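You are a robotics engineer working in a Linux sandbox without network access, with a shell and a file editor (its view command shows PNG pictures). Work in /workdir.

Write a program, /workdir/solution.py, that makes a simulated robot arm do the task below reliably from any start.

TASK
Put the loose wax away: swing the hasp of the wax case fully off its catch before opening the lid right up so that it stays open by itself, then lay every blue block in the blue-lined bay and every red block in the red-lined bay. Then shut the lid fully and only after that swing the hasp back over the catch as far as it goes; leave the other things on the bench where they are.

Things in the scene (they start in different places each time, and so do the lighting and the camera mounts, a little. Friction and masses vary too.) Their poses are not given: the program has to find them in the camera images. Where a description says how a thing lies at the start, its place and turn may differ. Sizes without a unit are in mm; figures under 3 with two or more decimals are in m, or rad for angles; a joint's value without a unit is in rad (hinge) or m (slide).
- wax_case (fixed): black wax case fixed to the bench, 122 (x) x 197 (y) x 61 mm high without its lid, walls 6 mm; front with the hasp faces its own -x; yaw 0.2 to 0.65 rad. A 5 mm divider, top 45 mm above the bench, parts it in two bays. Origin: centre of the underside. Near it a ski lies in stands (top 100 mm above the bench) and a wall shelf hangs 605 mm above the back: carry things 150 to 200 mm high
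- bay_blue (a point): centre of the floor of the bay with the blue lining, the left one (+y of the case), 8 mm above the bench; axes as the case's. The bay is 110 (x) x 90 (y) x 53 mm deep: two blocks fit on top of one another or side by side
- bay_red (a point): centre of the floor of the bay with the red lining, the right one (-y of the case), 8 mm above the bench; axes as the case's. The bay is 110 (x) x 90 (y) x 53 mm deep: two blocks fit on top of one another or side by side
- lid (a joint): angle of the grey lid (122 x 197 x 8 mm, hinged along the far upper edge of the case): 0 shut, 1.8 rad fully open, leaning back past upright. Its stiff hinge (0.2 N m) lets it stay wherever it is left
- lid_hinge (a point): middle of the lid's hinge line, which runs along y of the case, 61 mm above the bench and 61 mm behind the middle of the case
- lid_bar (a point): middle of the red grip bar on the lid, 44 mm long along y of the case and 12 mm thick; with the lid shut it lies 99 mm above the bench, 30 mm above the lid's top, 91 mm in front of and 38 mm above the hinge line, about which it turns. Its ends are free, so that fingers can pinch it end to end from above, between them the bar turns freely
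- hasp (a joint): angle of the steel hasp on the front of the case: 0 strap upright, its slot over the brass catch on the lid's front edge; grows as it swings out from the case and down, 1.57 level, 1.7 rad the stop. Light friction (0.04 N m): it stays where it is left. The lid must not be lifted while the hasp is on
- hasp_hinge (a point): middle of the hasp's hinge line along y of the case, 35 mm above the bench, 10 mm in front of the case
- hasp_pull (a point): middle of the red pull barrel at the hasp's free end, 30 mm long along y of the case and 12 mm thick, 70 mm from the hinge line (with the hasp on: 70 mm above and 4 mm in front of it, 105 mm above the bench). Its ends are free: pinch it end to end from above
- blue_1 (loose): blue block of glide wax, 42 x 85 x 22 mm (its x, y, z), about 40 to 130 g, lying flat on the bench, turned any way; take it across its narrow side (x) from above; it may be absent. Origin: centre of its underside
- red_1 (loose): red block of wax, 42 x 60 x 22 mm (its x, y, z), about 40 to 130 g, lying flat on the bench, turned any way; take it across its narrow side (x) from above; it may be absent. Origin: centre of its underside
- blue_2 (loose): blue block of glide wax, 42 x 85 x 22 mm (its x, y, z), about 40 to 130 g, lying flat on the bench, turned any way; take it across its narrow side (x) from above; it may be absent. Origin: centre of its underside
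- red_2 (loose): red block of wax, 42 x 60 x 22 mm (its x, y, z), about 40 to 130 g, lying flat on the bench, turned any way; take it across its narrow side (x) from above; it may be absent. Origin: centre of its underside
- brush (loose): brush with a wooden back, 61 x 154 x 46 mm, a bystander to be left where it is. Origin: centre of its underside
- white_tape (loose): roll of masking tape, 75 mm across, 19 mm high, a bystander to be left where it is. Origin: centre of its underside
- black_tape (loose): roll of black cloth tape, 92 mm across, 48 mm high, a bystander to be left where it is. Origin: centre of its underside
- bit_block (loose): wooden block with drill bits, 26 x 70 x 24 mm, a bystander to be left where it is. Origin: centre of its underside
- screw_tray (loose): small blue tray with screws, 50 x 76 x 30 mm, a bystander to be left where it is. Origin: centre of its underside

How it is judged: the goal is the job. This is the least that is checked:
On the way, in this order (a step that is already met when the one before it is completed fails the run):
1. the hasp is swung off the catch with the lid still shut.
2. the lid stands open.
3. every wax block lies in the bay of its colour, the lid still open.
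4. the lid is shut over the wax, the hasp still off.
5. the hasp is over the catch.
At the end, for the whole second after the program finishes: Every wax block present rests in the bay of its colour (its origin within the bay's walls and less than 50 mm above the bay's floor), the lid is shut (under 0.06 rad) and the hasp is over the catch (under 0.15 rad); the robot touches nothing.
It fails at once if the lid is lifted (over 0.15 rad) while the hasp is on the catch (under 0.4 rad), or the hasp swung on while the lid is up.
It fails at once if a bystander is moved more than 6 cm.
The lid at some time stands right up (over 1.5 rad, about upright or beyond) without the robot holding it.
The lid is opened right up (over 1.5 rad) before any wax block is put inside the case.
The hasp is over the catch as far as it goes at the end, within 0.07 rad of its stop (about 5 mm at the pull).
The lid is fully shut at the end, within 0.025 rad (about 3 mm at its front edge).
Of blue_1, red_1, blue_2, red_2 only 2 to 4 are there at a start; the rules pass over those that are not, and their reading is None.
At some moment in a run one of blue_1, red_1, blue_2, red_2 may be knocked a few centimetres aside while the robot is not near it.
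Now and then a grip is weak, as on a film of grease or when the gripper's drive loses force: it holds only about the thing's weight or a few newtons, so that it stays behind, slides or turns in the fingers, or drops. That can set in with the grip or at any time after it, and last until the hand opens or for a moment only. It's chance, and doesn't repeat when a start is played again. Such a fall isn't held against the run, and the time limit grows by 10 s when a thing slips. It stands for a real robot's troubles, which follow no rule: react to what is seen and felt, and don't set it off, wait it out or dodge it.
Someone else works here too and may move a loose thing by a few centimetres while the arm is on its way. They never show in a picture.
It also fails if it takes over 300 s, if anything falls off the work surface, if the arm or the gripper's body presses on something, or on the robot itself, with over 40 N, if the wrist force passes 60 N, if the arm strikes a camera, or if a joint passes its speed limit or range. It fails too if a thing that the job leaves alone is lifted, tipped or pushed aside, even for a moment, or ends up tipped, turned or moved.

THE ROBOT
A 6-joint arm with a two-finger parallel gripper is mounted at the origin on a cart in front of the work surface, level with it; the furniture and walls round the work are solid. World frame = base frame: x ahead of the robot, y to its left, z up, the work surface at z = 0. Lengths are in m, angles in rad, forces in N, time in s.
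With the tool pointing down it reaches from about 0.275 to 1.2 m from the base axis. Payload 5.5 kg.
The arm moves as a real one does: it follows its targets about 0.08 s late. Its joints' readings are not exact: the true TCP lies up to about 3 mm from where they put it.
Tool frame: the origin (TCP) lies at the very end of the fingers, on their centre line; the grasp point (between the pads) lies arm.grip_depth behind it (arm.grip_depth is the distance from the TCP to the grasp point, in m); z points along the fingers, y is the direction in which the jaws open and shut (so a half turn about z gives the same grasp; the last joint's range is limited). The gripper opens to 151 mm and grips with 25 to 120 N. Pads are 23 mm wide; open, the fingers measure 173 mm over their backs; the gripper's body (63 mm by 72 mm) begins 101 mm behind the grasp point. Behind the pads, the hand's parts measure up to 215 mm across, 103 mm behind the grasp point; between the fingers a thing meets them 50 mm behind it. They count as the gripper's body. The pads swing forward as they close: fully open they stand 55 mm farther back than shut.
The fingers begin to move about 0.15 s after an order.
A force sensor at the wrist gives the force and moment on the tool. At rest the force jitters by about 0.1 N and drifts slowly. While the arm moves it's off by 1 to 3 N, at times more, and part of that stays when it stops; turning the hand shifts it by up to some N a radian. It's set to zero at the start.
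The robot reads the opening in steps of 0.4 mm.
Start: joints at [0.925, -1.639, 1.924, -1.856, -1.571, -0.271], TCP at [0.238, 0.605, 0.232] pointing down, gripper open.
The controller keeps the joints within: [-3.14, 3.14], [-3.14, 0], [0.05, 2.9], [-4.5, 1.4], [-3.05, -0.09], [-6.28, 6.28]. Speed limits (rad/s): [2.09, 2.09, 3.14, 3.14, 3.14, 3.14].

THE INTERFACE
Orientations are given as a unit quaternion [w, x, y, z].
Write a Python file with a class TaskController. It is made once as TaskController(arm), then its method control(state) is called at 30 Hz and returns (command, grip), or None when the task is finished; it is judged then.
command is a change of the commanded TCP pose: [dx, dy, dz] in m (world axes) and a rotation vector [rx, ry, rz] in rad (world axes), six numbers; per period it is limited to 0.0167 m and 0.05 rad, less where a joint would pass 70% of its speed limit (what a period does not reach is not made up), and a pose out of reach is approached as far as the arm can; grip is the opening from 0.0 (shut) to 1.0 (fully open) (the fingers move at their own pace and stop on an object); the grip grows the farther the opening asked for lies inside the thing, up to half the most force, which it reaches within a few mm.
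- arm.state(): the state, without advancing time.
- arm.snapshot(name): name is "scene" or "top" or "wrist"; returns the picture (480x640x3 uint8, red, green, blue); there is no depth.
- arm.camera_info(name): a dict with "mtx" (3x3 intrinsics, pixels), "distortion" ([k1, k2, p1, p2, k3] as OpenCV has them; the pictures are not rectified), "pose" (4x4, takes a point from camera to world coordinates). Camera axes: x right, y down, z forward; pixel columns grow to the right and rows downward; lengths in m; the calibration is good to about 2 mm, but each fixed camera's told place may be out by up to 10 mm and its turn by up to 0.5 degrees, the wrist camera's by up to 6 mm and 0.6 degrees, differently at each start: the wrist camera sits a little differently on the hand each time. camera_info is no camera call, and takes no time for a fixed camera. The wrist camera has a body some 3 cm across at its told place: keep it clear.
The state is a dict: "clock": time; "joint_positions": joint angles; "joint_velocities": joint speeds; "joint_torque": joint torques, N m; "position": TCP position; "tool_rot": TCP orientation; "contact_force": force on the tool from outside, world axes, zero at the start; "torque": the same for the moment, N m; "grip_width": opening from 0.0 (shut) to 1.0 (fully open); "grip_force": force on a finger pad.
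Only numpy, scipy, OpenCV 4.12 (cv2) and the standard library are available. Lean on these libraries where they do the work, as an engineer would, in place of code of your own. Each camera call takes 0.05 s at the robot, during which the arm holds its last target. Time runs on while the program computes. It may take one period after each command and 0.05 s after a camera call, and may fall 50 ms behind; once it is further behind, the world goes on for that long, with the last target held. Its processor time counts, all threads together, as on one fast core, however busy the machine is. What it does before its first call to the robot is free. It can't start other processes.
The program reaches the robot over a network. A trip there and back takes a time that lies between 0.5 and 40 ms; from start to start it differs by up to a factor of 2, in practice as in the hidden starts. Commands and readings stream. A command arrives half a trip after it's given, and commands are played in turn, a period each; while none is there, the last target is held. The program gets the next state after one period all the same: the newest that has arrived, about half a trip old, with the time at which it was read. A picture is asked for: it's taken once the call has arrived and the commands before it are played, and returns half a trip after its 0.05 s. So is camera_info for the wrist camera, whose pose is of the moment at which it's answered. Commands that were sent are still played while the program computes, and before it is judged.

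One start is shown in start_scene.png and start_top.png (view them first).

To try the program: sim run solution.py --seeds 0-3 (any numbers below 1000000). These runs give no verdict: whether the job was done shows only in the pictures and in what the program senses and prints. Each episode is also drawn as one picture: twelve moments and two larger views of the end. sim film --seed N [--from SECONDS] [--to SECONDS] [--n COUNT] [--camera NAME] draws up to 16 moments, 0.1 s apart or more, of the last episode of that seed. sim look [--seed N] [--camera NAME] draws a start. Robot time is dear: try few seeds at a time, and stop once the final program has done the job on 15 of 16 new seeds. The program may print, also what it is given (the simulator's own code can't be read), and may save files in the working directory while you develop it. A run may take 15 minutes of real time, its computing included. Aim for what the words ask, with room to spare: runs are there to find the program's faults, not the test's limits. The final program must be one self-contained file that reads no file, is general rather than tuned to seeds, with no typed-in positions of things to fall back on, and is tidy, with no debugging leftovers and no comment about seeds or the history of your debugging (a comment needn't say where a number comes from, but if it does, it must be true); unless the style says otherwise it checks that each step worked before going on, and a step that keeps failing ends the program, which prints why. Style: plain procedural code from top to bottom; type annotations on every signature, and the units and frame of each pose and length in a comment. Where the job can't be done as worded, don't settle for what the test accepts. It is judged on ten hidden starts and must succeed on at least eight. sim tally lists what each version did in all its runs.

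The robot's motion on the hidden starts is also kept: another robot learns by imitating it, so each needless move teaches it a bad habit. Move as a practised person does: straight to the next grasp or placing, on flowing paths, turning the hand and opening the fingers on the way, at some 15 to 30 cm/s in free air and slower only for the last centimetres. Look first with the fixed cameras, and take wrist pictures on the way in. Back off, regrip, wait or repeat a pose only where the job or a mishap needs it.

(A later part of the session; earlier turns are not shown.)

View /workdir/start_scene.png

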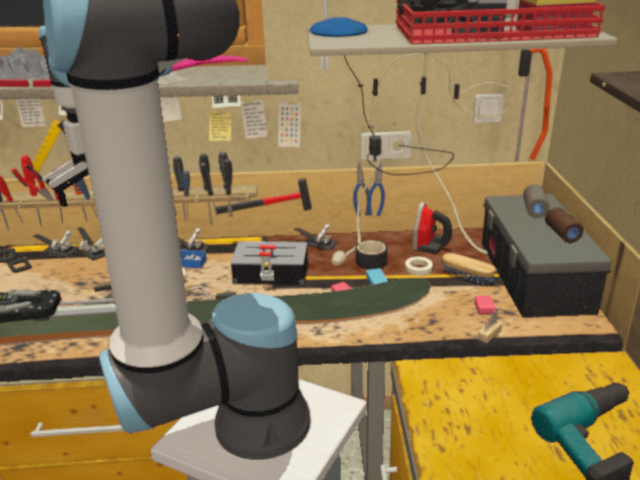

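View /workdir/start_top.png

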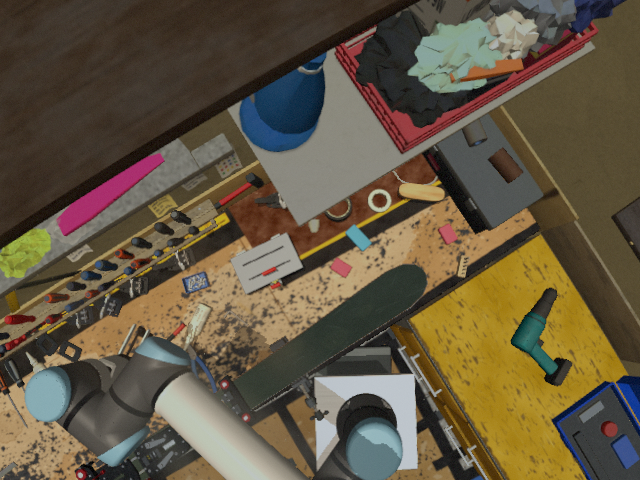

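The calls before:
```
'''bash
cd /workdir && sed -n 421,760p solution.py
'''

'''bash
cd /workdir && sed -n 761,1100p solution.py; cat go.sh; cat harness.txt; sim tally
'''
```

```text
    """The blocks of a colour outside their own bay; tumbled ones may lie on any face or thing."""
    mask = colour_mask(view, colour)
    length, width, height = size = BLOCK_SIZES[colour]
    found = []
    for edge in blobs(view, mask, height, (0.3 * length * width, 3.2 * length * width)):
        at_rim = to_local(case, on_plane(view, edge, CASE_SIZE[2])) - BAYS[colour]
        if np.all(np.abs(at_rim[:, :2]) < np.divide(BAY_SIZE, 2) + 0.006, axis=1).mean() > 0.95:
            continue
        patch = cv2.findNonZero(cv2.fillPoly(np.zeros_like(mask), [edge], 1))[:, 0]
        whole = len(patch)
        while len(patch) > 0.3 * whole:                                # two blocks may touch
            fits = [fit_block(view, patch, edge, colour, size, False)]
            if tumbled and fits[0].match < CLEAR_MATCH:
                fits += [fit_block(view, patch, edge, colour, lying, True)
                         for lying in (size, (length, height, width), (width, height, length))]
            block = max(fits, key=lambda fit: fit.match + 0.2 * (fit is fits[0]))
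            if block.match < FAINT_MATCH:
                break
            found.append(block)
            polygon = silhouette(view, block_surface(block.place, block.size))
            patch, edge = patch[outside(polygon, patch) > 1.5], edge[outside(polygon, edge) > 1.5]
    return found


def patch_within(view: View, colour: str, box: Box) -> Array:
    """Which pixels show wax of a colour in or just around a box (m and rad, world)."""
    around = cv2.fillConvexPoly(np.zeros(view.hsv.shape[:2], np.uint8),
                                silhouette(view, box_corners(*box)).astype(np.int32), 255)
    return (colour_mask(view, colour) & cv2.dilate(around, np.ones((15, 15)))) > 0


def find_room(view: View, case: Array) -> Array:
    """For each pixel, the distance (m, on the bench) to the ski, the tool box and other big dark things."""
    hue, saturation, value = cv2.split(view.hsv)
    bright = np.percentile(value[value.shape[0] // 2:], 90)
    wooden = ((hue < 20) | (hue > 170)) & (saturation > 90) & (value > 0.2 * bright)
    dark = ((value < 0.6 * bright) & ~wooden).astype(np.uint8)
    around_case = box_corners(case, np.add(CASE_SIZE, 0.01))
    cv2.fillConvexPoly(dark, silhouette(view, around_case).astype(np.int32), 0)
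    bulky = cv2.morphologyEx(cv2.medianBlur(dark, 5), cv2.MORPH_OPEN,
                             cv2.getStructuringElement(cv2.MORPH_ELLIPSE, (25, 25)))
    pixels = cv2.distanceTransform(1 - bulky, cv2.DIST_L2, 5) - cv2.distanceTransform(bulky, cv2.DIST_L2, 5)
    return pixels * view.frame[2, 3] / view.mtx[0, 0] - ROOM


def find_boxes(view: View, masks: list[Array], size: Sequence[float], z: float, fill: float) -> list[Box]:
    """Boxes (m and rad, world) on the patches that fill so much of a size (m) at height z (m), best first."""
    fits, area = [], size[0] * size[1]
    for edge in [edge for mask in masks for edge in blobs(view, mask, z, (0.25 * area, 1.2 * area))]:
        points = on_plane(view, edge, z)[:, :2].astype(np.float32)
        centre, sides, angle = cv2.minAreaRect(points)
        error = np.abs(np.subtract(sorted(sides, reverse=True), size[:2])).max()
        if error < 0.01 + 0.13 * size[0] and cv2.contourArea(points) > fill * np.prod(sides):
            fits.append((error, *centre, 0, np.radians(angle + 90 * (sides[0] < sides[1]))))
    return [(np.array(fit[1:]), size) for fit in sorted(fits)]


def find_bystanders(view: View) -> list[Box]:
    """Boxes (m and rad, world) round the brush, the masking tape and the bit block, which lie among the wax."""
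    hue, _, value = cv2.split(view.hsv)
    bright = np.percentile(value[value.shape[0] // 2:], 90)

    # The brush is wood without the bench's specks.
    texture = cv2.morphologyEx(value, cv2.MORPH_GRADIENT, np.ones((3, 3))) / (value + np.float32(1))
    wood = cv2.inRange(view.hsv, (10, 60, int(0.7 * bright)), (27, 190, 255))
    disc = cv2.getStructuringElement(cv2.MORPH_ELLIPSE, (9, 9))
    brush = [cv2.morphologyEx(wood * (texture < most), cv2.MORPH_OPEN, disc) for most in (0.07, 0.1, 0.14)]

    # The tape is nearly white.
    tape = [cv2.inRange(view.hsv, (0, 0, int(0.92 * bright)), (180, most, 255)) for most in (60, 100)]

    # The bit block is a little yellower than the bench around it.
    fine_hue = cv2.GaussianBlur(np.clip(hue, 0, 25) * 10, (0, 0), 1.0)
    around = cv2.medianBlur(fine_hue, 35)
    pale = cv2.erode(cv2.medianBlur(cv2.inRange(view.hsv, (12, 0, 0), (23, 160, 255)), 5), np.ones((4, 4)))
    yellower = cv2.subtract(fine_hue, around) & pale & cv2.inRange(around, 140, 195)
    bits = [cv2.morphologyEx(cv2.inRange(yellower, least, 255), cv2.MORPH_OPEN, np.ones((3, 3)))
            for least in (5, 8, 11)]
    return (find_boxes(view, brush, BRUSH_SIZE, 0.046, 0.73)[:1] + find_boxes(view, tape, TAPE_SIZE, 0.019, 0.73)[:1]
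            + find_boxes(view, bits, BIT_BLOCK_SIZE, 0.015, 0.58)[:2])


def track_blocks(view: View, bench: Bench, wanted: Optional[Block] = None) -> bool:
    """Update the blocks that show clearly near where they were; tells whether the wanted one shows."""
    seen = False
    for colour in [wanted.colour] if wanted else {block.colour for block in bench.blocks}:
        known = [block for block in bench.blocks if block.colour == colour]
        found = find_blocks(view, bench.case, colour, wanted is not None and wanted.handled)
        if found:
            distances = cdist([block.place[:2] for block in known], [block.place[:2] for block in found])
            for i, j in zip(*linear_sum_assignment(np.sqrt(distances))):
                block, fit = known[i], found[j]
                clear, near = fit.match > CLEAR_MATCH, distances[i, j] < 0.1
                if (clear or near) if block is wanted else (clear and near):
                    block.place, block.size, block.match = fit.place, fit.size, fit.match
                    seen = seen or block is wanted
    return seen


# ---------------------------------------------------------------- moving

def opening(robot: Robot) -> float:
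    """The measured gap between the pads (m)."""
    return robot.state["grip_width"] * FULL_OPENING


def holding(robot: Robot) -> bool:
    """Whether something keeps the fingers from closing as far as they are told."""
    return opening(robot) > robot.opening + 0.001 or robot.state["grip_force"] > 3


def step(robot: Robot, pose: Array) -> Steps:
    """Command a pose (m and rad, world) for one period."""
    turn = (tool_rotation(pose) * tool_rotation(robot.pose).inv()).as_rotvec()
    change, robot.pose = np.r_[pose[:3] - robot.pose[:3], turn], pose
    yield change, robot.opening / FULL_OPENING


def give_way(force: Array) -> Array:
    """The change of pose (m, world) by which the hand yields to a force (N) in one period."""
    size = max(np.linalg.norm(force), 1e-6)
    return np.r_[force / size * np.clip((size - 3.0) * 1.4e-5, 0, 6e-4), 0, 0, 0]


def rounded(poses: list[Array]) -> Array:
    """A polyline of poses (m and rad, world) with its corners rounded off, in fine steps."""
    path = [poses[0]]
    t = np.linspace(0, 1, 12)[:, None]
    for i in range(1, len(poses) - 1):
        legs = []
        for j in (i - 1, i + 1):
            leg = poses[j] - poses[i]
            share = 1.0 if j in (0, len(poses) - 1) else 0.5
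            legs.append(leg * min(share, CORNER / max(np.linalg.norm(leg[:3]), 1e-6)))
        path += list(poses[i] + (1 - t) ** 2 * legs[0] + t ** 2 * legs[1])
    path.append(poses[-1])
    return np.vstack([poses[0]] + [np.linspace(a, b, 2 + int(np.linalg.norm(b - a) / 0.03))[1:]
                                   for a, b in zip(path, path[1:])])


def off_the_vice(path: Array) -> Array:
    """The poses (m and rad, world), tilted where they would turn the base past its limit."""
    path = path.copy()
    for _ in range(4):
        tilt = np.maximum(WRIST_OFFSET - wrist_centre(path) @ LEFTWARD, 0) / WRIST_BEHIND
        path[:, 4] += tilt * np.sin(BASE_LIMIT - path[:, 3])
        path[:, 5] -= tilt * np.cos(BASE_LIMIT - path[:, 3])
    return path


def path_lengths(path: Array) -> Array:
    """Length (m) up to each pose (m and rad, world), by the TCP, the wrist or the turn, whichever is most."""
    rotations = tool_rotation(path)
    legs = [np.linalg.norm(np.diff(path[:, :3], axis=0), axis=1),
            np.linalg.norm(np.diff(wrist_centre(path), axis=0), axis=1) * 0.8,
            (rotations[1:] * rotations[:-1].inv()).magnitude() * TURN_LEVER]
    return np.r_[0, np.cumsum(np.max(legs, axis=0))]


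def glide(robot: Robot, poses: list[Array], speed: float, end_speed: float = 0.0, *, held: bool = False,
          hinged: bool = False, limit: float = BUMP, open_to: Optional[float] = None) -> Steps:
    """Flow past the poses (m and rad, world) to the last one, at up to a speed (m/s).

    Returns "arrived", "bumped" when resisted beyond the limit (N), or "lost" when a held thing
    leaves the fingers. On a hinged thing the hand yields to forces across its path.
    The fingers go to the width open_to (m) once they are higher than the case.
    """
    path = off_the_vice(rounded([robot.pose] + poses))
    along = path_lengths(path)
    done, end, outcome, yielded = 0.0, along[-1], "arrived", np.zeros(6)
    while done < end - 1e-6:
        braking = np.sqrt(end_speed ** 2 + 2 * ACCELERATION * (end - done))
        robot.speed = min(speed, robot.speed + ACCELERATION * PERIOD, braking)
        done = min(done + robot.speed * PERIOD, end)
        pose = np.array([np.interp(done, along, column) for column in path.T]) + yielded
        heading = (pose - robot.pose)[:3]
        heading /= max(np.linalg.norm(heading), 1e-9)
        if open_to and pose[2] > CASE_SIZE[2]:
            robot.opening = open_to
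        yield from step(robot, pose)
        force = robot.state["contact_force"] - robot.unloaded
        across = force - heading * (force @ heading)
        lost = held and outcome == "arrived" and not holding(robot)
        if -force @ heading > limit or np.linalg.norm(across) > JAM or (lost and speed < FAST):
            robot.speed = 0.0
            yield from ease_off(robot)
            return "lost" if lost else "bumped"
        if lost:                                                       # in free air, brake gently
            outcome, end_speed, end = "lost", 0.0, min(end, done + robot.speed ** 2 / (2 * ACCELERATION))
        if hinged:
            yielded += give_way(across)
        else:
            robot.unloaded = robot.unloaded + 0.05 * force             # follows the sensor's drift
    robot.speed = min(robot.speed, end_speed)
    return outcome


def travel(robot: Robot, poses: list[Array], end_speed: float = 0.0, open_to: Optional[float] = None) -> Steps:
    """Glide the empty hand through free air (m and rad, world; m/s; m)."""
    if (yield from glide(robot, poses, FAST, end_speed, limit=JAM, open_to=open_to)) == "bumped":
        raise Failure("the hand met something in what should be free air")


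def ease_off(robot: Robot) -> Steps:
    """After a contact, take the target back to where the hand really is."""
    here = np.r_[robot.state["position"], robot.pose[3:]]
    count = int(np.linalg.norm(here - robot.pose) / 0.015) + 1
    for pose in np.linspace(robot.pose, here, count + 1)[1:]:
        yield from step(robot, pose)


def grip(robot: Robot, width: float) -> Steps:
    """Close towards a width (m), centring on the thing; returns whether it is between the pads."""
    robot.opening = width
    jaws = tool_rotation(robot.pose).apply((0, 1, 0))
    gaps = []
    while len(gaps) < 10 or (np.ptp(gaps[-3:]) > 0.0005 and len(gaps) < 60):
        if opening(robot) > width + 0.012:
            robot.unloaded = robot.state["contact_force"]
        push = jaws * ((robot.state["contact_force"] - robot.unloaded) @ jaws)
        yield from step(robot, robot.pose + give_way(push))
        gaps.append(opening(robot))
    return holding(robot) and opening(robot) < gaps[0] - 0.006


def release(robot: Robot, width: float) -> Steps:
    """Open to a width (m), waiting only until the pads have let go."""
    robot.opening, free = width, min(opening(robot) + 0.005, width - 0.001)
    for _ in range(60):
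        yield from step(robot, robot.pose)
        if opening(robot) > free:
            return
    raise Failure("the fingers do not open")


# ---------------------------------------------------------------- hasp and lid

def widest_lid(case: Array) -> float:
    """How far (rad) to open the lid: always past upright, and on as far as the tool rack leaves room."""
    angles = np.linspace(1.61, LID.opened, 10)
    return max((a for a in angles if pinch_pose(case, LID, a)[:3] @ WALLWARD < RACK_LIMIT), default=angles[0])


def over_lid(case: Array, lid: float) -> list[Array]:
    """Poses (m and rad, world) from behind the lid, open at an angle (rad), over its edge to the bays."""
    behind = handle_centre(LID, lid)[0]                                # m, case x
    return [np.r_[to_world(case, (x, 0, OVER_LID_Z)), case[3], OVER_LID_LEAN, 0] for x in (behind, 0.02)]


def hop(robot: Robot, goal: Array) -> list[Array]:
    """Poses (m and rad, world) of a low arch from the hand to above a handle."""
    z = max(robot.pose[2], goal[2]) + 0.03
    return [at_height(robot.pose, z), at_height(goal, z)]


def swing(robot: Robot, case: Array, flap: Flap, angle: float, goal: float) -> Steps:
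    """Lead the pinched handle from an angle to the goal (rad); zero means up against the stop."""
    def arc(start: float, end: float) -> list[Array]:
        offset = robot.pose - pinch_pose(case, flap, start)
        return [pinch_pose(case, flap, a) + offset for a in np.linspace(start, end, 16)[1:]]

    near, end_speed = (goal, 0.0) if goal > 0 else (min(angle, 0.035), SLOW)
    outcome = yield from glide(robot, arc(angle, near), SWING_RATE * np.linalg.norm(flap.lever),
                               end_speed, held=True, hinged=True, limit=JAM)
    if goal > 0 or outcome != "arrived":
        return outcome == "arrived"
    return (yield from glide(robot, arc(near, -0.12), SLOW, held=True, hinged=True, limit=STOP)) == "bumped"


def move_flap(robot: Robot, case: Array, flap: Flap, angle: float, goal: float,
              way: Optional[list[Array]] = None) -> Steps:
    """Turn a flap from an angle to the goal (rad) and let go; returns the angle it stays at.

    The hand comes by a way of poses (m and rad, world), or else by a hop.
    """
    wide = flap.length + 2 * HANDLE_GAP
    for _ in range(TRIES):
        pinch = pinch_pose(case, flap, angle)
        yield from travel(robot, (hop(robot, pinch) if way is None else way) + [pinch], open_to=wide)
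        swung = (yield from grip(robot, flap.length - PINCH)) and (yield from swing(robot, case, flap, angle, goal))
        yield from release(robot, wide)
        angle, way = find_angle(look(robot, "wrist"), case, flap), None
        if angle is None:                                              # left behind, under the hand
            yield from travel(robot, hop(robot, pinch))
            angle = find_angle(look(robot, "wrist"), case, flap)
        if angle is None:
            raise Failure(f"the {flap.name}'s handle is not to be seen")
        if angle > flap.enough if goal > 0 else swung and angle < flap.shut:
            return goal if swung and abs(angle - goal) < 0.08 else angle
        print(f"The {flap.name} stayed at {angle:.2f} rad.")
    raise Failure(f"the {flap.name} does not {'open' if goal > 0 else 'shut'}")


# ---------------------------------------------------------------- planning a grasp

def lies_flat(block: Block) -> bool:
    return block.size == BLOCK_SIZES[block.colour]


def hand_points(width: float) -> Array:
    """Points (m, tool frame) on the outside of the hand when it is open to a width (m)."""
    pad, tip = width / 2, -pad_retreat(width)
    sections = [(0.0115, pad, tip), (0.0115, pad + 0.011, tip), (0.0115, pad + 0.011, tip - 0.015),
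                (0.0115, pad + 0.012, tip - 0.030), (0.012, pad + 0.022, tip - 0.047),
                (0.020, pad + 0.031, tip - 0.061), (0.020, pad, tip - 0.061),
                (0.020, pad + 0.032, tip - 0.075), (0.020, pad / 2 + 0.040, tip - 0.100),
                (0.012, pad, tip - 0.040), (0.020, pad + 0.010, tip - 0.080), (0.012, pad / 2, tip - 0.095),
                (0.036, 0.048, -0.119), (0.036, 0, -0.119), (0.036, 0.040, -0.160), (0.036, 0.036, -0.2)]
    return np.vstack([np.multiply(sections, (x, y, 1)) for x, y in product((-1, 1), repeat=2)])


def clearance(bench: Bench, block: Block, poses: Array, points: Array) -> Array:
    """For each pose (m and rad, world), the gap (m) from points (m, tool frame) to all but the block."""
    world = (points @ tool_rotation(poses).as_matrix().transpose(0, 2, 1) + poses[:, None, :3]).reshape(-1, 3)
    gaps = world[:, 2] - BULKY_HEIGHT
    for z in (0.0, 0.1):                        # m; a tall thing hides both its foot and its top
        pixels = project(bench.top, world * (1, 1, 0) + (0, 0, z))
        gaps = np.maximum(gaps, map_coordinates(bench.room, pixels.T[::-1], order=1))
    boxes = bench.bystanders + [(other.place, other.size) for other in bench.blocks if other is not block]
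    if np.any(np.abs(to_local(bench.case, block.place[:3]))[:2] > np.divide(CASE_SIZE[:2], 2)):
        parts = [OPEN_LID, ((0, 0, 0), CASE_SIZE)]
    else:
        parts = [OPEN_LID] + CASE_WALLS
    boxes += [(np.r_[to_world(bench.case, foot), bench.case[3]], size) for foot, size in parts]
    for place, size in boxes:
        gaps = np.minimum(gaps, (np.abs(to_local(place, world)) - np.multiply(size, (0.5, 0.5, 1))).max(1))
    wrists = wrist_centre(poses) - tool_rotation(poses).apply((0, 0, STAND_OFF))
    return np.minimum(gaps.reshape(len(poses), -1).min(1), WALL_LIMIT - wrists @ WALLWARD)


def grasp_options(block: Block, end_to_end: bool, skew: float) -> tuple[Array, Array]:
    """Poses (m and rad, world) on a block that keep the shoulder off the vice, and their costs.

    The jaws are out of square with the block by a skew (rad), either way.
    """
    width = block.size[0 if end_to_end else 1]
    shifts = np.linspace(-1, 1, 3) * 0.008 if end_to_end else np.linspace(-0.32, 0.32, 7) * block.size[0]   # m, tool x
    flip, turn, roll, spare, shift = np.array(list(product(
        (0, np.pi), {-skew, skew}, np.linspace(-MOST_ROLL, MOST_ROLL, 5), (0, -0.2, 0.2), shifts))).T
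    yaw = block.place[3] + end_to_end * np.pi / 2 + flip + turn
```

```text
    yaw = (yaw - BASE_LIMIT + np.pi) % (2 * np.pi) + BASE_LIMIT - np.pi
    centre = block.place[:3] + shift[:, None] * np.c_[np.cos(yaw), np.sin(yaw), 0 * yaw]
    centre[:, 2] += (block.size[2] - BLOCK_SIZES[block.colour][2]) / 2   # one on edge is taken higher up
    beyond = PAD_CENTRE + pad_retreat(width)                           # m, from the centre on to the TCP

    # The least lean that brings the wrist within reach, and some to either side of it.
    lacking = (WRIST_OFFSET - centre @ LEFTWARD) / (WRIST_BEHIND - beyond)
    lacking += np.sin(roll) * np.cos(yaw - BASE_LIMIT)
    gain = np.cos(roll) * np.sin(BASE_LIMIT - yaw)
    lean = np.arcsin(np.clip(np.maximum(lacking, 0) / gain, -1, 1)) + spare
    fit = (gain * np.sin(lean) > lacking - 1e-6) & (lean >= -MOST_TIP) & (lean <= MOST_LEAN)

    poses = np.c_[centre, yaw, lean, roll]
    axes = tool_rotation(poses).as_matrix()
    poses[:, :2] += beyond * axes[:, :2, 2]
    poses[:, 2] += TIP_Z + np.abs(axes[:, 2]) @ (0.0105, width / 2 + 0.011, -pad_retreat(width))
    costs = np.abs(lean) + 2.5 * np.abs(roll) + 2.5 * skew + 30 * np.abs(shift)
    return poses[fit], costs[fit]


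def plan_grasp(bench: Bench, block: Block, heading: float) -> Grasp:
    """The most upright, square and central grasp that has room, for a hand now at a heading (rad, world)."""
    best, least = None, np.inf
    across = [(False, skew) for skew in SKEWS + WIDE_SKEWS] if lies_flat(block) else []
    for end_to_end, skew in across + [(True, skew) for skew in SKEWS]:
        poses, costs = grasp_options(block, end_to_end, skew)
        if not len(poses):
            continue
        tipped = np.abs(poses[:, 4] - np.maximum(BAY_LEAN * poses[:, 4], 0))
        lidward = tool_rotation(poses).inv().apply(poses[:, :3] - block.place[:3])[:, 0]   # m, tool x
        direct = (tipped <= MOST_TIP) & (lidward < 0.02 + 0.1 * np.maximum(poses[:, 4], 0))
        direct &= skew in SKEWS and not end_to_end
        costs += np.where(direct, tipped, 1.6)
        costs += 0.15 * (np.abs(poses[:, 3] - heading) + np.abs(poses[:, 3] - bench.case[3]))
        hopeful = np.flatnonzero(costs < least)
        if len(hopeful):
            width = block.size[0 if end_to_end else 1]
            wide = width / np.cos(skew) + 0.03 * np.tan(skew) + 2 * BLOCK_GAP
            room = clearance(bench, block, poses[hopeful], hand_points(wide))
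            cost, i, gap = min(zip(costs[hopeful] + 250 * np.maximum(ROOM - room, 0), hopeful, room))
            if cost < least:
                best, least = Grasp(poses[i], width, wide, direct[i], gap > 0), cost
    if best is None:
        raise Failure(f"a {block.colour} block lies where the arm cannot go without touching the ski vice")
    return best


def next_block(bench: Bench) -> Block:
    """The block nearest the case whose neighbours leave room for the fingers."""
    blocks = sorted(bench.blocks, key=lambda block: np.linalg.norm((block.place - bench.case)[:2]))
    return next((block for block in blocks if plan_grasp(bench, block, bench.case[3]).roomy), blocks[0])


def bay_pose(case: Array, block: Block, held_at: Array, layer: int) -> Array:
    """The pose that sets a block, gripped at a pose, on so many in its bay (m and rad, world)."""
    lean = max(BAY_LEAN * held_at[4], 0)
    tipped = abs(held_at[4] - lean)
    length, _, height = block.size
    in_hand = tool_rotation(held_at).inv().apply(block.place[:3] + (0, 0, height / 2) - held_at[:3])
    x, y, floor = BAYS[block.colour]
    y -= np.sign(y) * 0.004                     # the knuckles need more room at the wall than at the divider
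    centre = (x, y, floor + 0.0015 + (layer + 0.5) * height + length / 2 * np.sin(tipped))   # m, case frame
    pose = np.r_[to_world(case, centre), case[3], lean, 0]
    return moved(pose, -in_hand * (1, 0, 1))


def halfway_pose(bench: Bench, block: Block, grasp: Grasp) -> Array:
    """A pose (m and rad, world) that sets a block down on the way, where an upright hand can take it."""
    spots = to_world(bench.case, list(product(np.arange(-0.2, -0.03, 0.01), np.arange(-0.3, -0.17, 0.02), [0])))
    z, lean = grasp.pose[2] - block.place[2], grasp.pose[4]
    if not lies_flat(block):                    # tilt it so far that it falls flat when let go
        z, lean = z + 0.008, lean + (0.75 if lean < 0.25 else -0.75)
    yaw = bench.case[3]
    if lean < -MOST_TIP:                        # a leaning hand has its wrist on the case's side
        yaw += np.pi / 2
    elif lean > MOST_TIP or not grasp.direct:
        yaw -= np.pi / 2
    poses = np.array([np.r_[spot[:2], z, yaw, lean, grasp.pose[5]] for spot in spots])
    load = box_corners(block.place, block.size) - grasp.pose[:3]
    points = np.vstack([hand_points(grasp.opening), tool_rotation(grasp.pose).inv().apply(load)])
    crowding = np.maximum(3 * ROOM - clearance(bench, block, poses, points), 0)
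    crowding += np.maximum(WRIST_OFFSET + 0.02 - spots @ LEFTWARD, 0)
    front = to_world(bench.case, handle_centre(HASP, HASP.opened))
    return poses[np.argmin(np.linalg.norm(spots - front, axis=1) + 20 * crowding)]


# ---------------------------------------------------------------- the wax

def crossing(case: Array, start: Array, goal: Array) -> list[Array]:
    """Poses at travel height from one pose to another, passing in front of the open lid (m and rad, world)."""
    way = [at_height(start, TRAVEL_Z), at_height(goal, TRAVEL_Z)]
    a, b = (to_local(case, pose[:3]) for pose in way)                  # m, case frame
    if (a[1] + CASE_SIZE[1] / 2) * (b[1] + CASE_SIZE[1] / 2) < 0:
        gate = way[0] + (way[1] - way[0]) * np.clip((LID_GATE[1] - a[1]) / (b[1] - a[1]), 0, 1)
        if to_local(case, gate[:3])[0] > LID_GATE[0]:
            way.insert(1, np.r_[to_world(case, (*LID_GATE, TRAVEL_Z)), gate[3:]])
    return way


def approach(robot: Robot, bench: Bench, block: Block, way: list[Array]) -> Steps:
    """Come to a block by a way of poses (m and rad, world) and look at it; returns the grasp."""
    grasp = plan_grasp(bench, block, robot.pose[3])
    for _ in range(TRIES):
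        above = moved(grasp.pose, (0, 0, -STAND_OFF))
        above[2] = min(max(above[2], block.place[2] + block.size[2] + 0.03), TRAVEL_Z)
        if way or np.linalg.norm((above - robot.pose)[:2]) > 0.1 or abs(above[3] - robot.pose[3]) > 0.7:
            way = way[:-1] + crossing(bench.case, way[-1] if way else robot.pose, above)
        else:
            way = [at_height(robot.pose, max(robot.pose[2], above[2]))]
        yield from travel(robot, way + [above], CAREFUL, open_to=grasp.opening)
        if not track_blocks(look(robot, "wrist"), bench, block):
            raise Failure(f"the wrist camera does not see the {block.colour} block")
        grasp, way = plan_grasp(bench, block, robot.pose[3]), []
        if abs(grasp.pose[3] - robot.pose[3]) < 0.7:
            break
    return grasp


def descend(robot: Robot, block: Block, grasp: Grasp) -> Steps:
    """Line up while above a block and slide the fingers round it; returns whether they got there."""
    top = block.place[2] + block.size[2] + 0.01                        # m, world z
    way = [drawn_back(grasp.pose, (robot.pose[2] + top) / 2), drawn_back(grasp.pose, top)]
    first, last = (EASY, CAREFUL) if grasp.roomy else (FEELING, FEELING)
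    if (yield from glide(robot, way, first, last)) == "arrived":
        yield from glide(robot, [grasp.pose], last)
    return robot.pose[2] < grasp.pose[2] + 0.006


def carry(robot: Robot, case: Array, pose: Array, back_out: bool = False) -> Steps:
    """Take the gripped block to just above a pose (m and rad, world); returns whether it got there.

    From a tight spot, where it may be under the ski, the hand first backs out the way it came.
    """
    way = [moved(robot.pose, (0, 0, -STAND_OFF))] if back_out else []
    way += crossing(case, way[-1] if way else robot.pose, pose) + [at_height(pose, OVER_RIM_Z)]
    return (yield from glide(robot, way, FAST, CAREFUL, held=True)) == "arrived"


def lower(robot: Robot, pose: Array, slipped: bool) -> Steps:
    """Lower the block to a pose (m and rad, world) or until it touches; slowly if it has slipped."""
    if slipped:
        yield from glide(robot, [pose], FEELING, held=True, limit=BUMP / 2)
    elif (yield from glide(robot, [at_height(pose, pose[2] + 0.012)], EASY, CAREFUL, held=True)) == "arrived":
        yield from glide(robot, [pose], CAREFUL, held=True)


def deliver(robot: Robot, bench: Bench, block: Block, grasp: Grasp, layer: int) -> Steps:
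    """Lay the gripped block on so many in its bay, or set it down halfway if it would not fit as held.

    Returns where it was let go: "bay" or "halfway", or else "fell".
    """
    gripped = patch_within(look(robot, "wrist"), block.colour, (block.place, block.size))
    into_bay, kept = grasp.direct, 1.0
    pose = bay_pose(bench.case, block, robot.pose, layer) if into_bay else halfway_pose(bench, block, grasp)
    going = yield from carry(robot, bench.case, pose, back_out=not grasp.roomy)
    if going:
        kept = np.count_nonzero(colour_mask(look(robot, "wrist"), block.colour)[gripped]) / max(gripped.sum(), 1)
    if going and into_bay and kept < BADLY_SLIPPED:
        print(f"A {block.colour} block has shifted in the fingers; setting it down to take it again.")
        into_bay, pose = False, halfway_pose(bench, block, grasp)
        going = yield from carry(robot, bench.case, pose)
    if going:
        yield from lower(robot, pose, kept < SLIPPED)
    yield from release(robot, opening(robot) + 0.007 if going and into_bay else grasp.opening)
    return "fell" if not going else "bay" if into_bay else "halfway"


def search(robot: Robot, bench: Bench, block: Block, grasp: Grasp) -> Steps:
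    """Look for a block that fell on the way; returns True if it is loose, False if it fell into its bay."""
    if track_blocks(look(robot, "wrist"), bench, block):
        return True

    # The hand may be hiding it: go back a little the way it came.
    back = moved(grasp.pose, (0, 0, -STAND_OFF))
    distance = np.linalg.norm((back - robot.pose)[:2])                 # m
    if distance > 0.1:
        back = at_height(robot.pose + (back - robot.pose) * 0.1 / distance, TRAVEL_Z)
    yield from travel(robot, crossing(bench.case, robot.pose, back) + [back])
    view = look(robot, "wrist")
    if track_blocks(view, bench, block):
        return True
    bay = np.r_[to_world(bench.case, BAYS[block.colour]), bench.case[3]]
    if (np.linalg.norm((block.place - bay)[:2]) < 0.07
            and patch_within(view, block.colour, (bay, (*BAY_SIZE, 0.02))).sum() > 500):
        return False
    if track_blocks(look(robot, "top"), bench, block):
        return True
    raise Failure(f"a {block.colour} block fell and is not to be seen")


def stow(robot: Robot, bench: Bench, block: Block, layer: int, way: list[Array]) -> Steps:
    """Put a block on so many in its bay, setting out by a way of poses (m and rad, world)."""
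    for _ in range(TRIES + 2):
        grasp = yield from approach(robot, bench, block, way)
        robot.opening, outcome, way = grasp.opening, "missed", []
        if (yield from descend(robot, block, grasp)) and (yield from grip(robot, grasp.width - SQUEEZE)):
            outcome = yield from deliver(robot, bench, block, grasp, layer)
            block.place = at_height(robot.pose, 0)[:4]
        block.handled = True

        # See where the block is now.
        if outcome == "missed":
            yield from release(robot, grasp.opening)
            yield from travel(robot, [moved(robot.pose, (0, 0, -0.05))])
        elif outcome == "fell":
            print(f"A {block.colour} block slipped out of the fingers.")
            if not (yield from search(robot, bench, block, grasp)):
                return
        elif not track_blocks(look(robot, "wrist"), bench, block) and outcome == "bay":
            return
    raise Failure(f"a {block.colour} block does not get into its bay")


# ---------------------------------------------------------------- the job

def put_wax_away(robot: Robot) -> Steps:
    # Look over the bench.
    top = look(robot, "top")
    case = find_case(top)
    blocks = [block for colour in BAYS for block in find_blocks(top, case, colour) if block.match > 0.5]
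    if not blocks:
        raise Failure("no wax is to be seen")
    bench = Bench(case, blocks, top, find_room(top, case), find_bystanders(top))
    calibrate_wrist(robot)

    # Come down to the hasp and measure the case closely, which also corrects the top camera.
    pinch = pinch_pose(case, HASP, 0)
    robot.opening = HASP.length + 2 * HANDLE_GAP
    yield from travel(robot, [at_height(pinch, pinch[2] + 0.08), at_height(pinch, pinch[2] + 0.045)], CAREFUL)
    case = find_case(look(robot, "wrist"))
    error, bench.case = (case - bench.case)[:3], case                  # m, world
    for place in [block.place for block in blocks] + [box[0] for box in bench.bystanders]:
        place[:3] += error
    top.frame[:3, 3] += error
    robot.cameras["top"]["pose"] = top.frame
    pinch = pinch_pose(case, HASP, 0)

    # Open the case.
    hasp = yield from move_flap(robot, case, HASP, 0, HASP.opened, [at_height(pinch, pinch[2] + 0.035)])
    lid = yield from move_flap(robot, case, LID, 0, widest_lid(case))

    # Stow the wax.
    way = over_lid(case, lid) + [np.r_[to_world(case, (-0.02, -0.04, TRAVEL_Z)), case[3], 0, 0]]
    layers = dict.fromkeys(BAYS, 0)
    while blocks:
        track_blocks(look(robot, "top"), bench)
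        block = next_block(bench)
        yield from stow(robot, bench, block, layers[block.colour], way)
        blocks.remove(block)
        layers[block.colour] += 1
        way = [at_height(robot.pose, TRAVEL_Z)]

    # Shut the case and lift the hand clear.
    yield from move_flap(robot, case, LID, lid, 0, way + over_lid(case, lid)[::-1])
    yield from move_flap(robot, case, HASP, hasp, 0)
    yield from travel(robot, [at_height(robot.pose, TRAVEL_Z + 0.01)])


class TaskController:
    def __init__(self, arm: Any) -> None:
        cv2.setNumThreads(1)
        state = arm.state()
        tool = tool_frame(state)
        cameras = {name: arm.camera_info(name) for name in ("top", "wrist")}
        self.robot = Robot(arm, state, cameras, np.r_[tool[:3, 3], np.arctan2(tool[1, 0], tool[0, 0]), 0, 0],
                           np.linalg.inv(tool) @ cameras["wrist"]["pose"], state["contact_force"])
        self.steps = put_wax_away(self.robot)

    def control(self, state: dict) -> Optional[Command]:
        self.robot.state = state
        try:
            return next(self.steps, None)
        except Failure as failure:
            print(f"Giving up: {failure}.")
            return None
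cd /workdir; (cat solution.py harness.txt; echo "_VERB=${V:-1}"; [ -n "$2" ] && cat $2) > dev.py; sim run dev.py --seeds $1 | tee -a runs.txt

# ---- development logging
import pickle as _p, time as _t, traceback as _tb
np.set_printoptions(precision=4, suppress=True, linewidth=200)
_R=[None]; _F='/workdir/d/log_%d.pkl'%(_t.time()*1e6%1e11); _O=open(_F,'wb'); print(_F)
class _A:
    def __init__(s,k): s.k=k
    def append(s,x): _p.dump((s.k,x),_O); _O.flush()
_L={'st':_A('st'),'views':_A('views')}
def _now(): return _R[0].state['clock']
_look=look
def look(robot,camera):
    v=_look(robot,camera); _L['views'].append((_now(),camera,v.hsv,v.mtx,v.distortion,v.frame.copy())); return v
def _wrap(name,show):
    f=globals()[name]
    def g(*a,**k):
        r=f(*a,**k); s=show(a,r)
        if s is not None: print('%.2f'%_now(),name,s)
        return r
    globals()[name]=g
def _c(a,r): _L['case']=r; return r
_wrap('find_case',_c); _wrap('find_angle',lambda a,r:(a[2].name,r and round(float(r),2)))
_wrap('find_blocks',lambda a,r:' '.join('%s%s%s m%.2f'%(b.colour[0],b.place.round(3),'' if b.size[2]<.03 else b.size,b.match) for b in r) if r and _VERB else None)
_wrap('plan_grasp',lambda a,r:'%s w%.0f %s %s'%(r.pose.round(3),r.width*1e3,r.direct,r.roomy) if _VERB or not r.roomy else None)
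_lower=lower
def lower(robot,pose,slipped):
    if slipped: print('%.2f lowering by feel'%_now())
    return _lower(robot,pose,slipped)
_wrap('halfway_pose',lambda a,r:r.round(3))
_T=TaskController
class TaskController(_T):
    def control(s,st):
        _R[0]=s.robot
        try: r=_T.control(s,st)
        except Exception: print(_tb.format_exc()); r=None
        g=s.steps; n=[]
        while g is not None: n.append(g.__name__); g=g.gi_yieldfrom
        _L['st'].append((st,s.robot.pose.copy(),s.robot.opening,'/'.join(n[1:])))
        return r if '_meddle' not in globals() or r is None else _meddle(s,st,r,n)
versions 1-6: 7 runs
version 7, probe.py: 1 runs, on seeds 3; peak wrist force 42 N, highest fall 0 mm, largest shift of a thing to be left alone 0 mm
version 8, dev.py: 1 runs, on seeds 0; peak wrist force 21 N, highest fall 1 mm, largest shift of a thing to be left alone 0 mm
version 9, dev.py: 2 runs, on seeds 0,3; peak wrist force 21 N, highest fall 3 mm, largest shift of a thing to be left alone 0 mm
version 10, dev.py: 2 runs, on seeds 0,3; peak wrist force 30 N, highest fall 3 mm, largest shift of a thing to be left alone 0 mm
version 11, dev.py: 4 runs, on seeds 1-2,6,9; peak wrist force 67 N, highest fall 10 mm, largest shift of a thing to be left alone 0 mm
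version 12, dev.py: 2 runs, on seeds 2,9; peak wrist force 87 N, highest fall 5 mm, largest shift of a thing to be left alone 0 mm
version 13, dev.py: 1 runs, on seeds 9; peak wrist force 30 N, highest fall 1 mm, largest shift of a thing to be left alone 0 mm
version 14, dev.py: 2 runs, on seeds 12,14; peak wrist force 62 N, highest fall 102 mm, largest shift of a thing to be left alone 0 mm
version 15, dev.py: 1 runs, on seeds 14; peak wrist force 15 N, highest fall 51 mm, largest shift of a thing to be left alone 0 mm
version 16, dev.py: 1 runs, on seeds 13; peak wrist force 43 N, highest fall 4 mm, largest shift of a thing to be left alone 0 mm
version 17, dev.py: 1 runs, on seeds 13; peak wrist force 25 N, highest fall 4 mm, largest shift of a thing to be left alone 0 mm
version 18, dev.py: 4 runs, on seeds 16,53,90,96; peak wrist force 44 N, highest fall 13 mm, largest shift of a thing to be left alone 7 mm
The program as it stands hasn't run.
```

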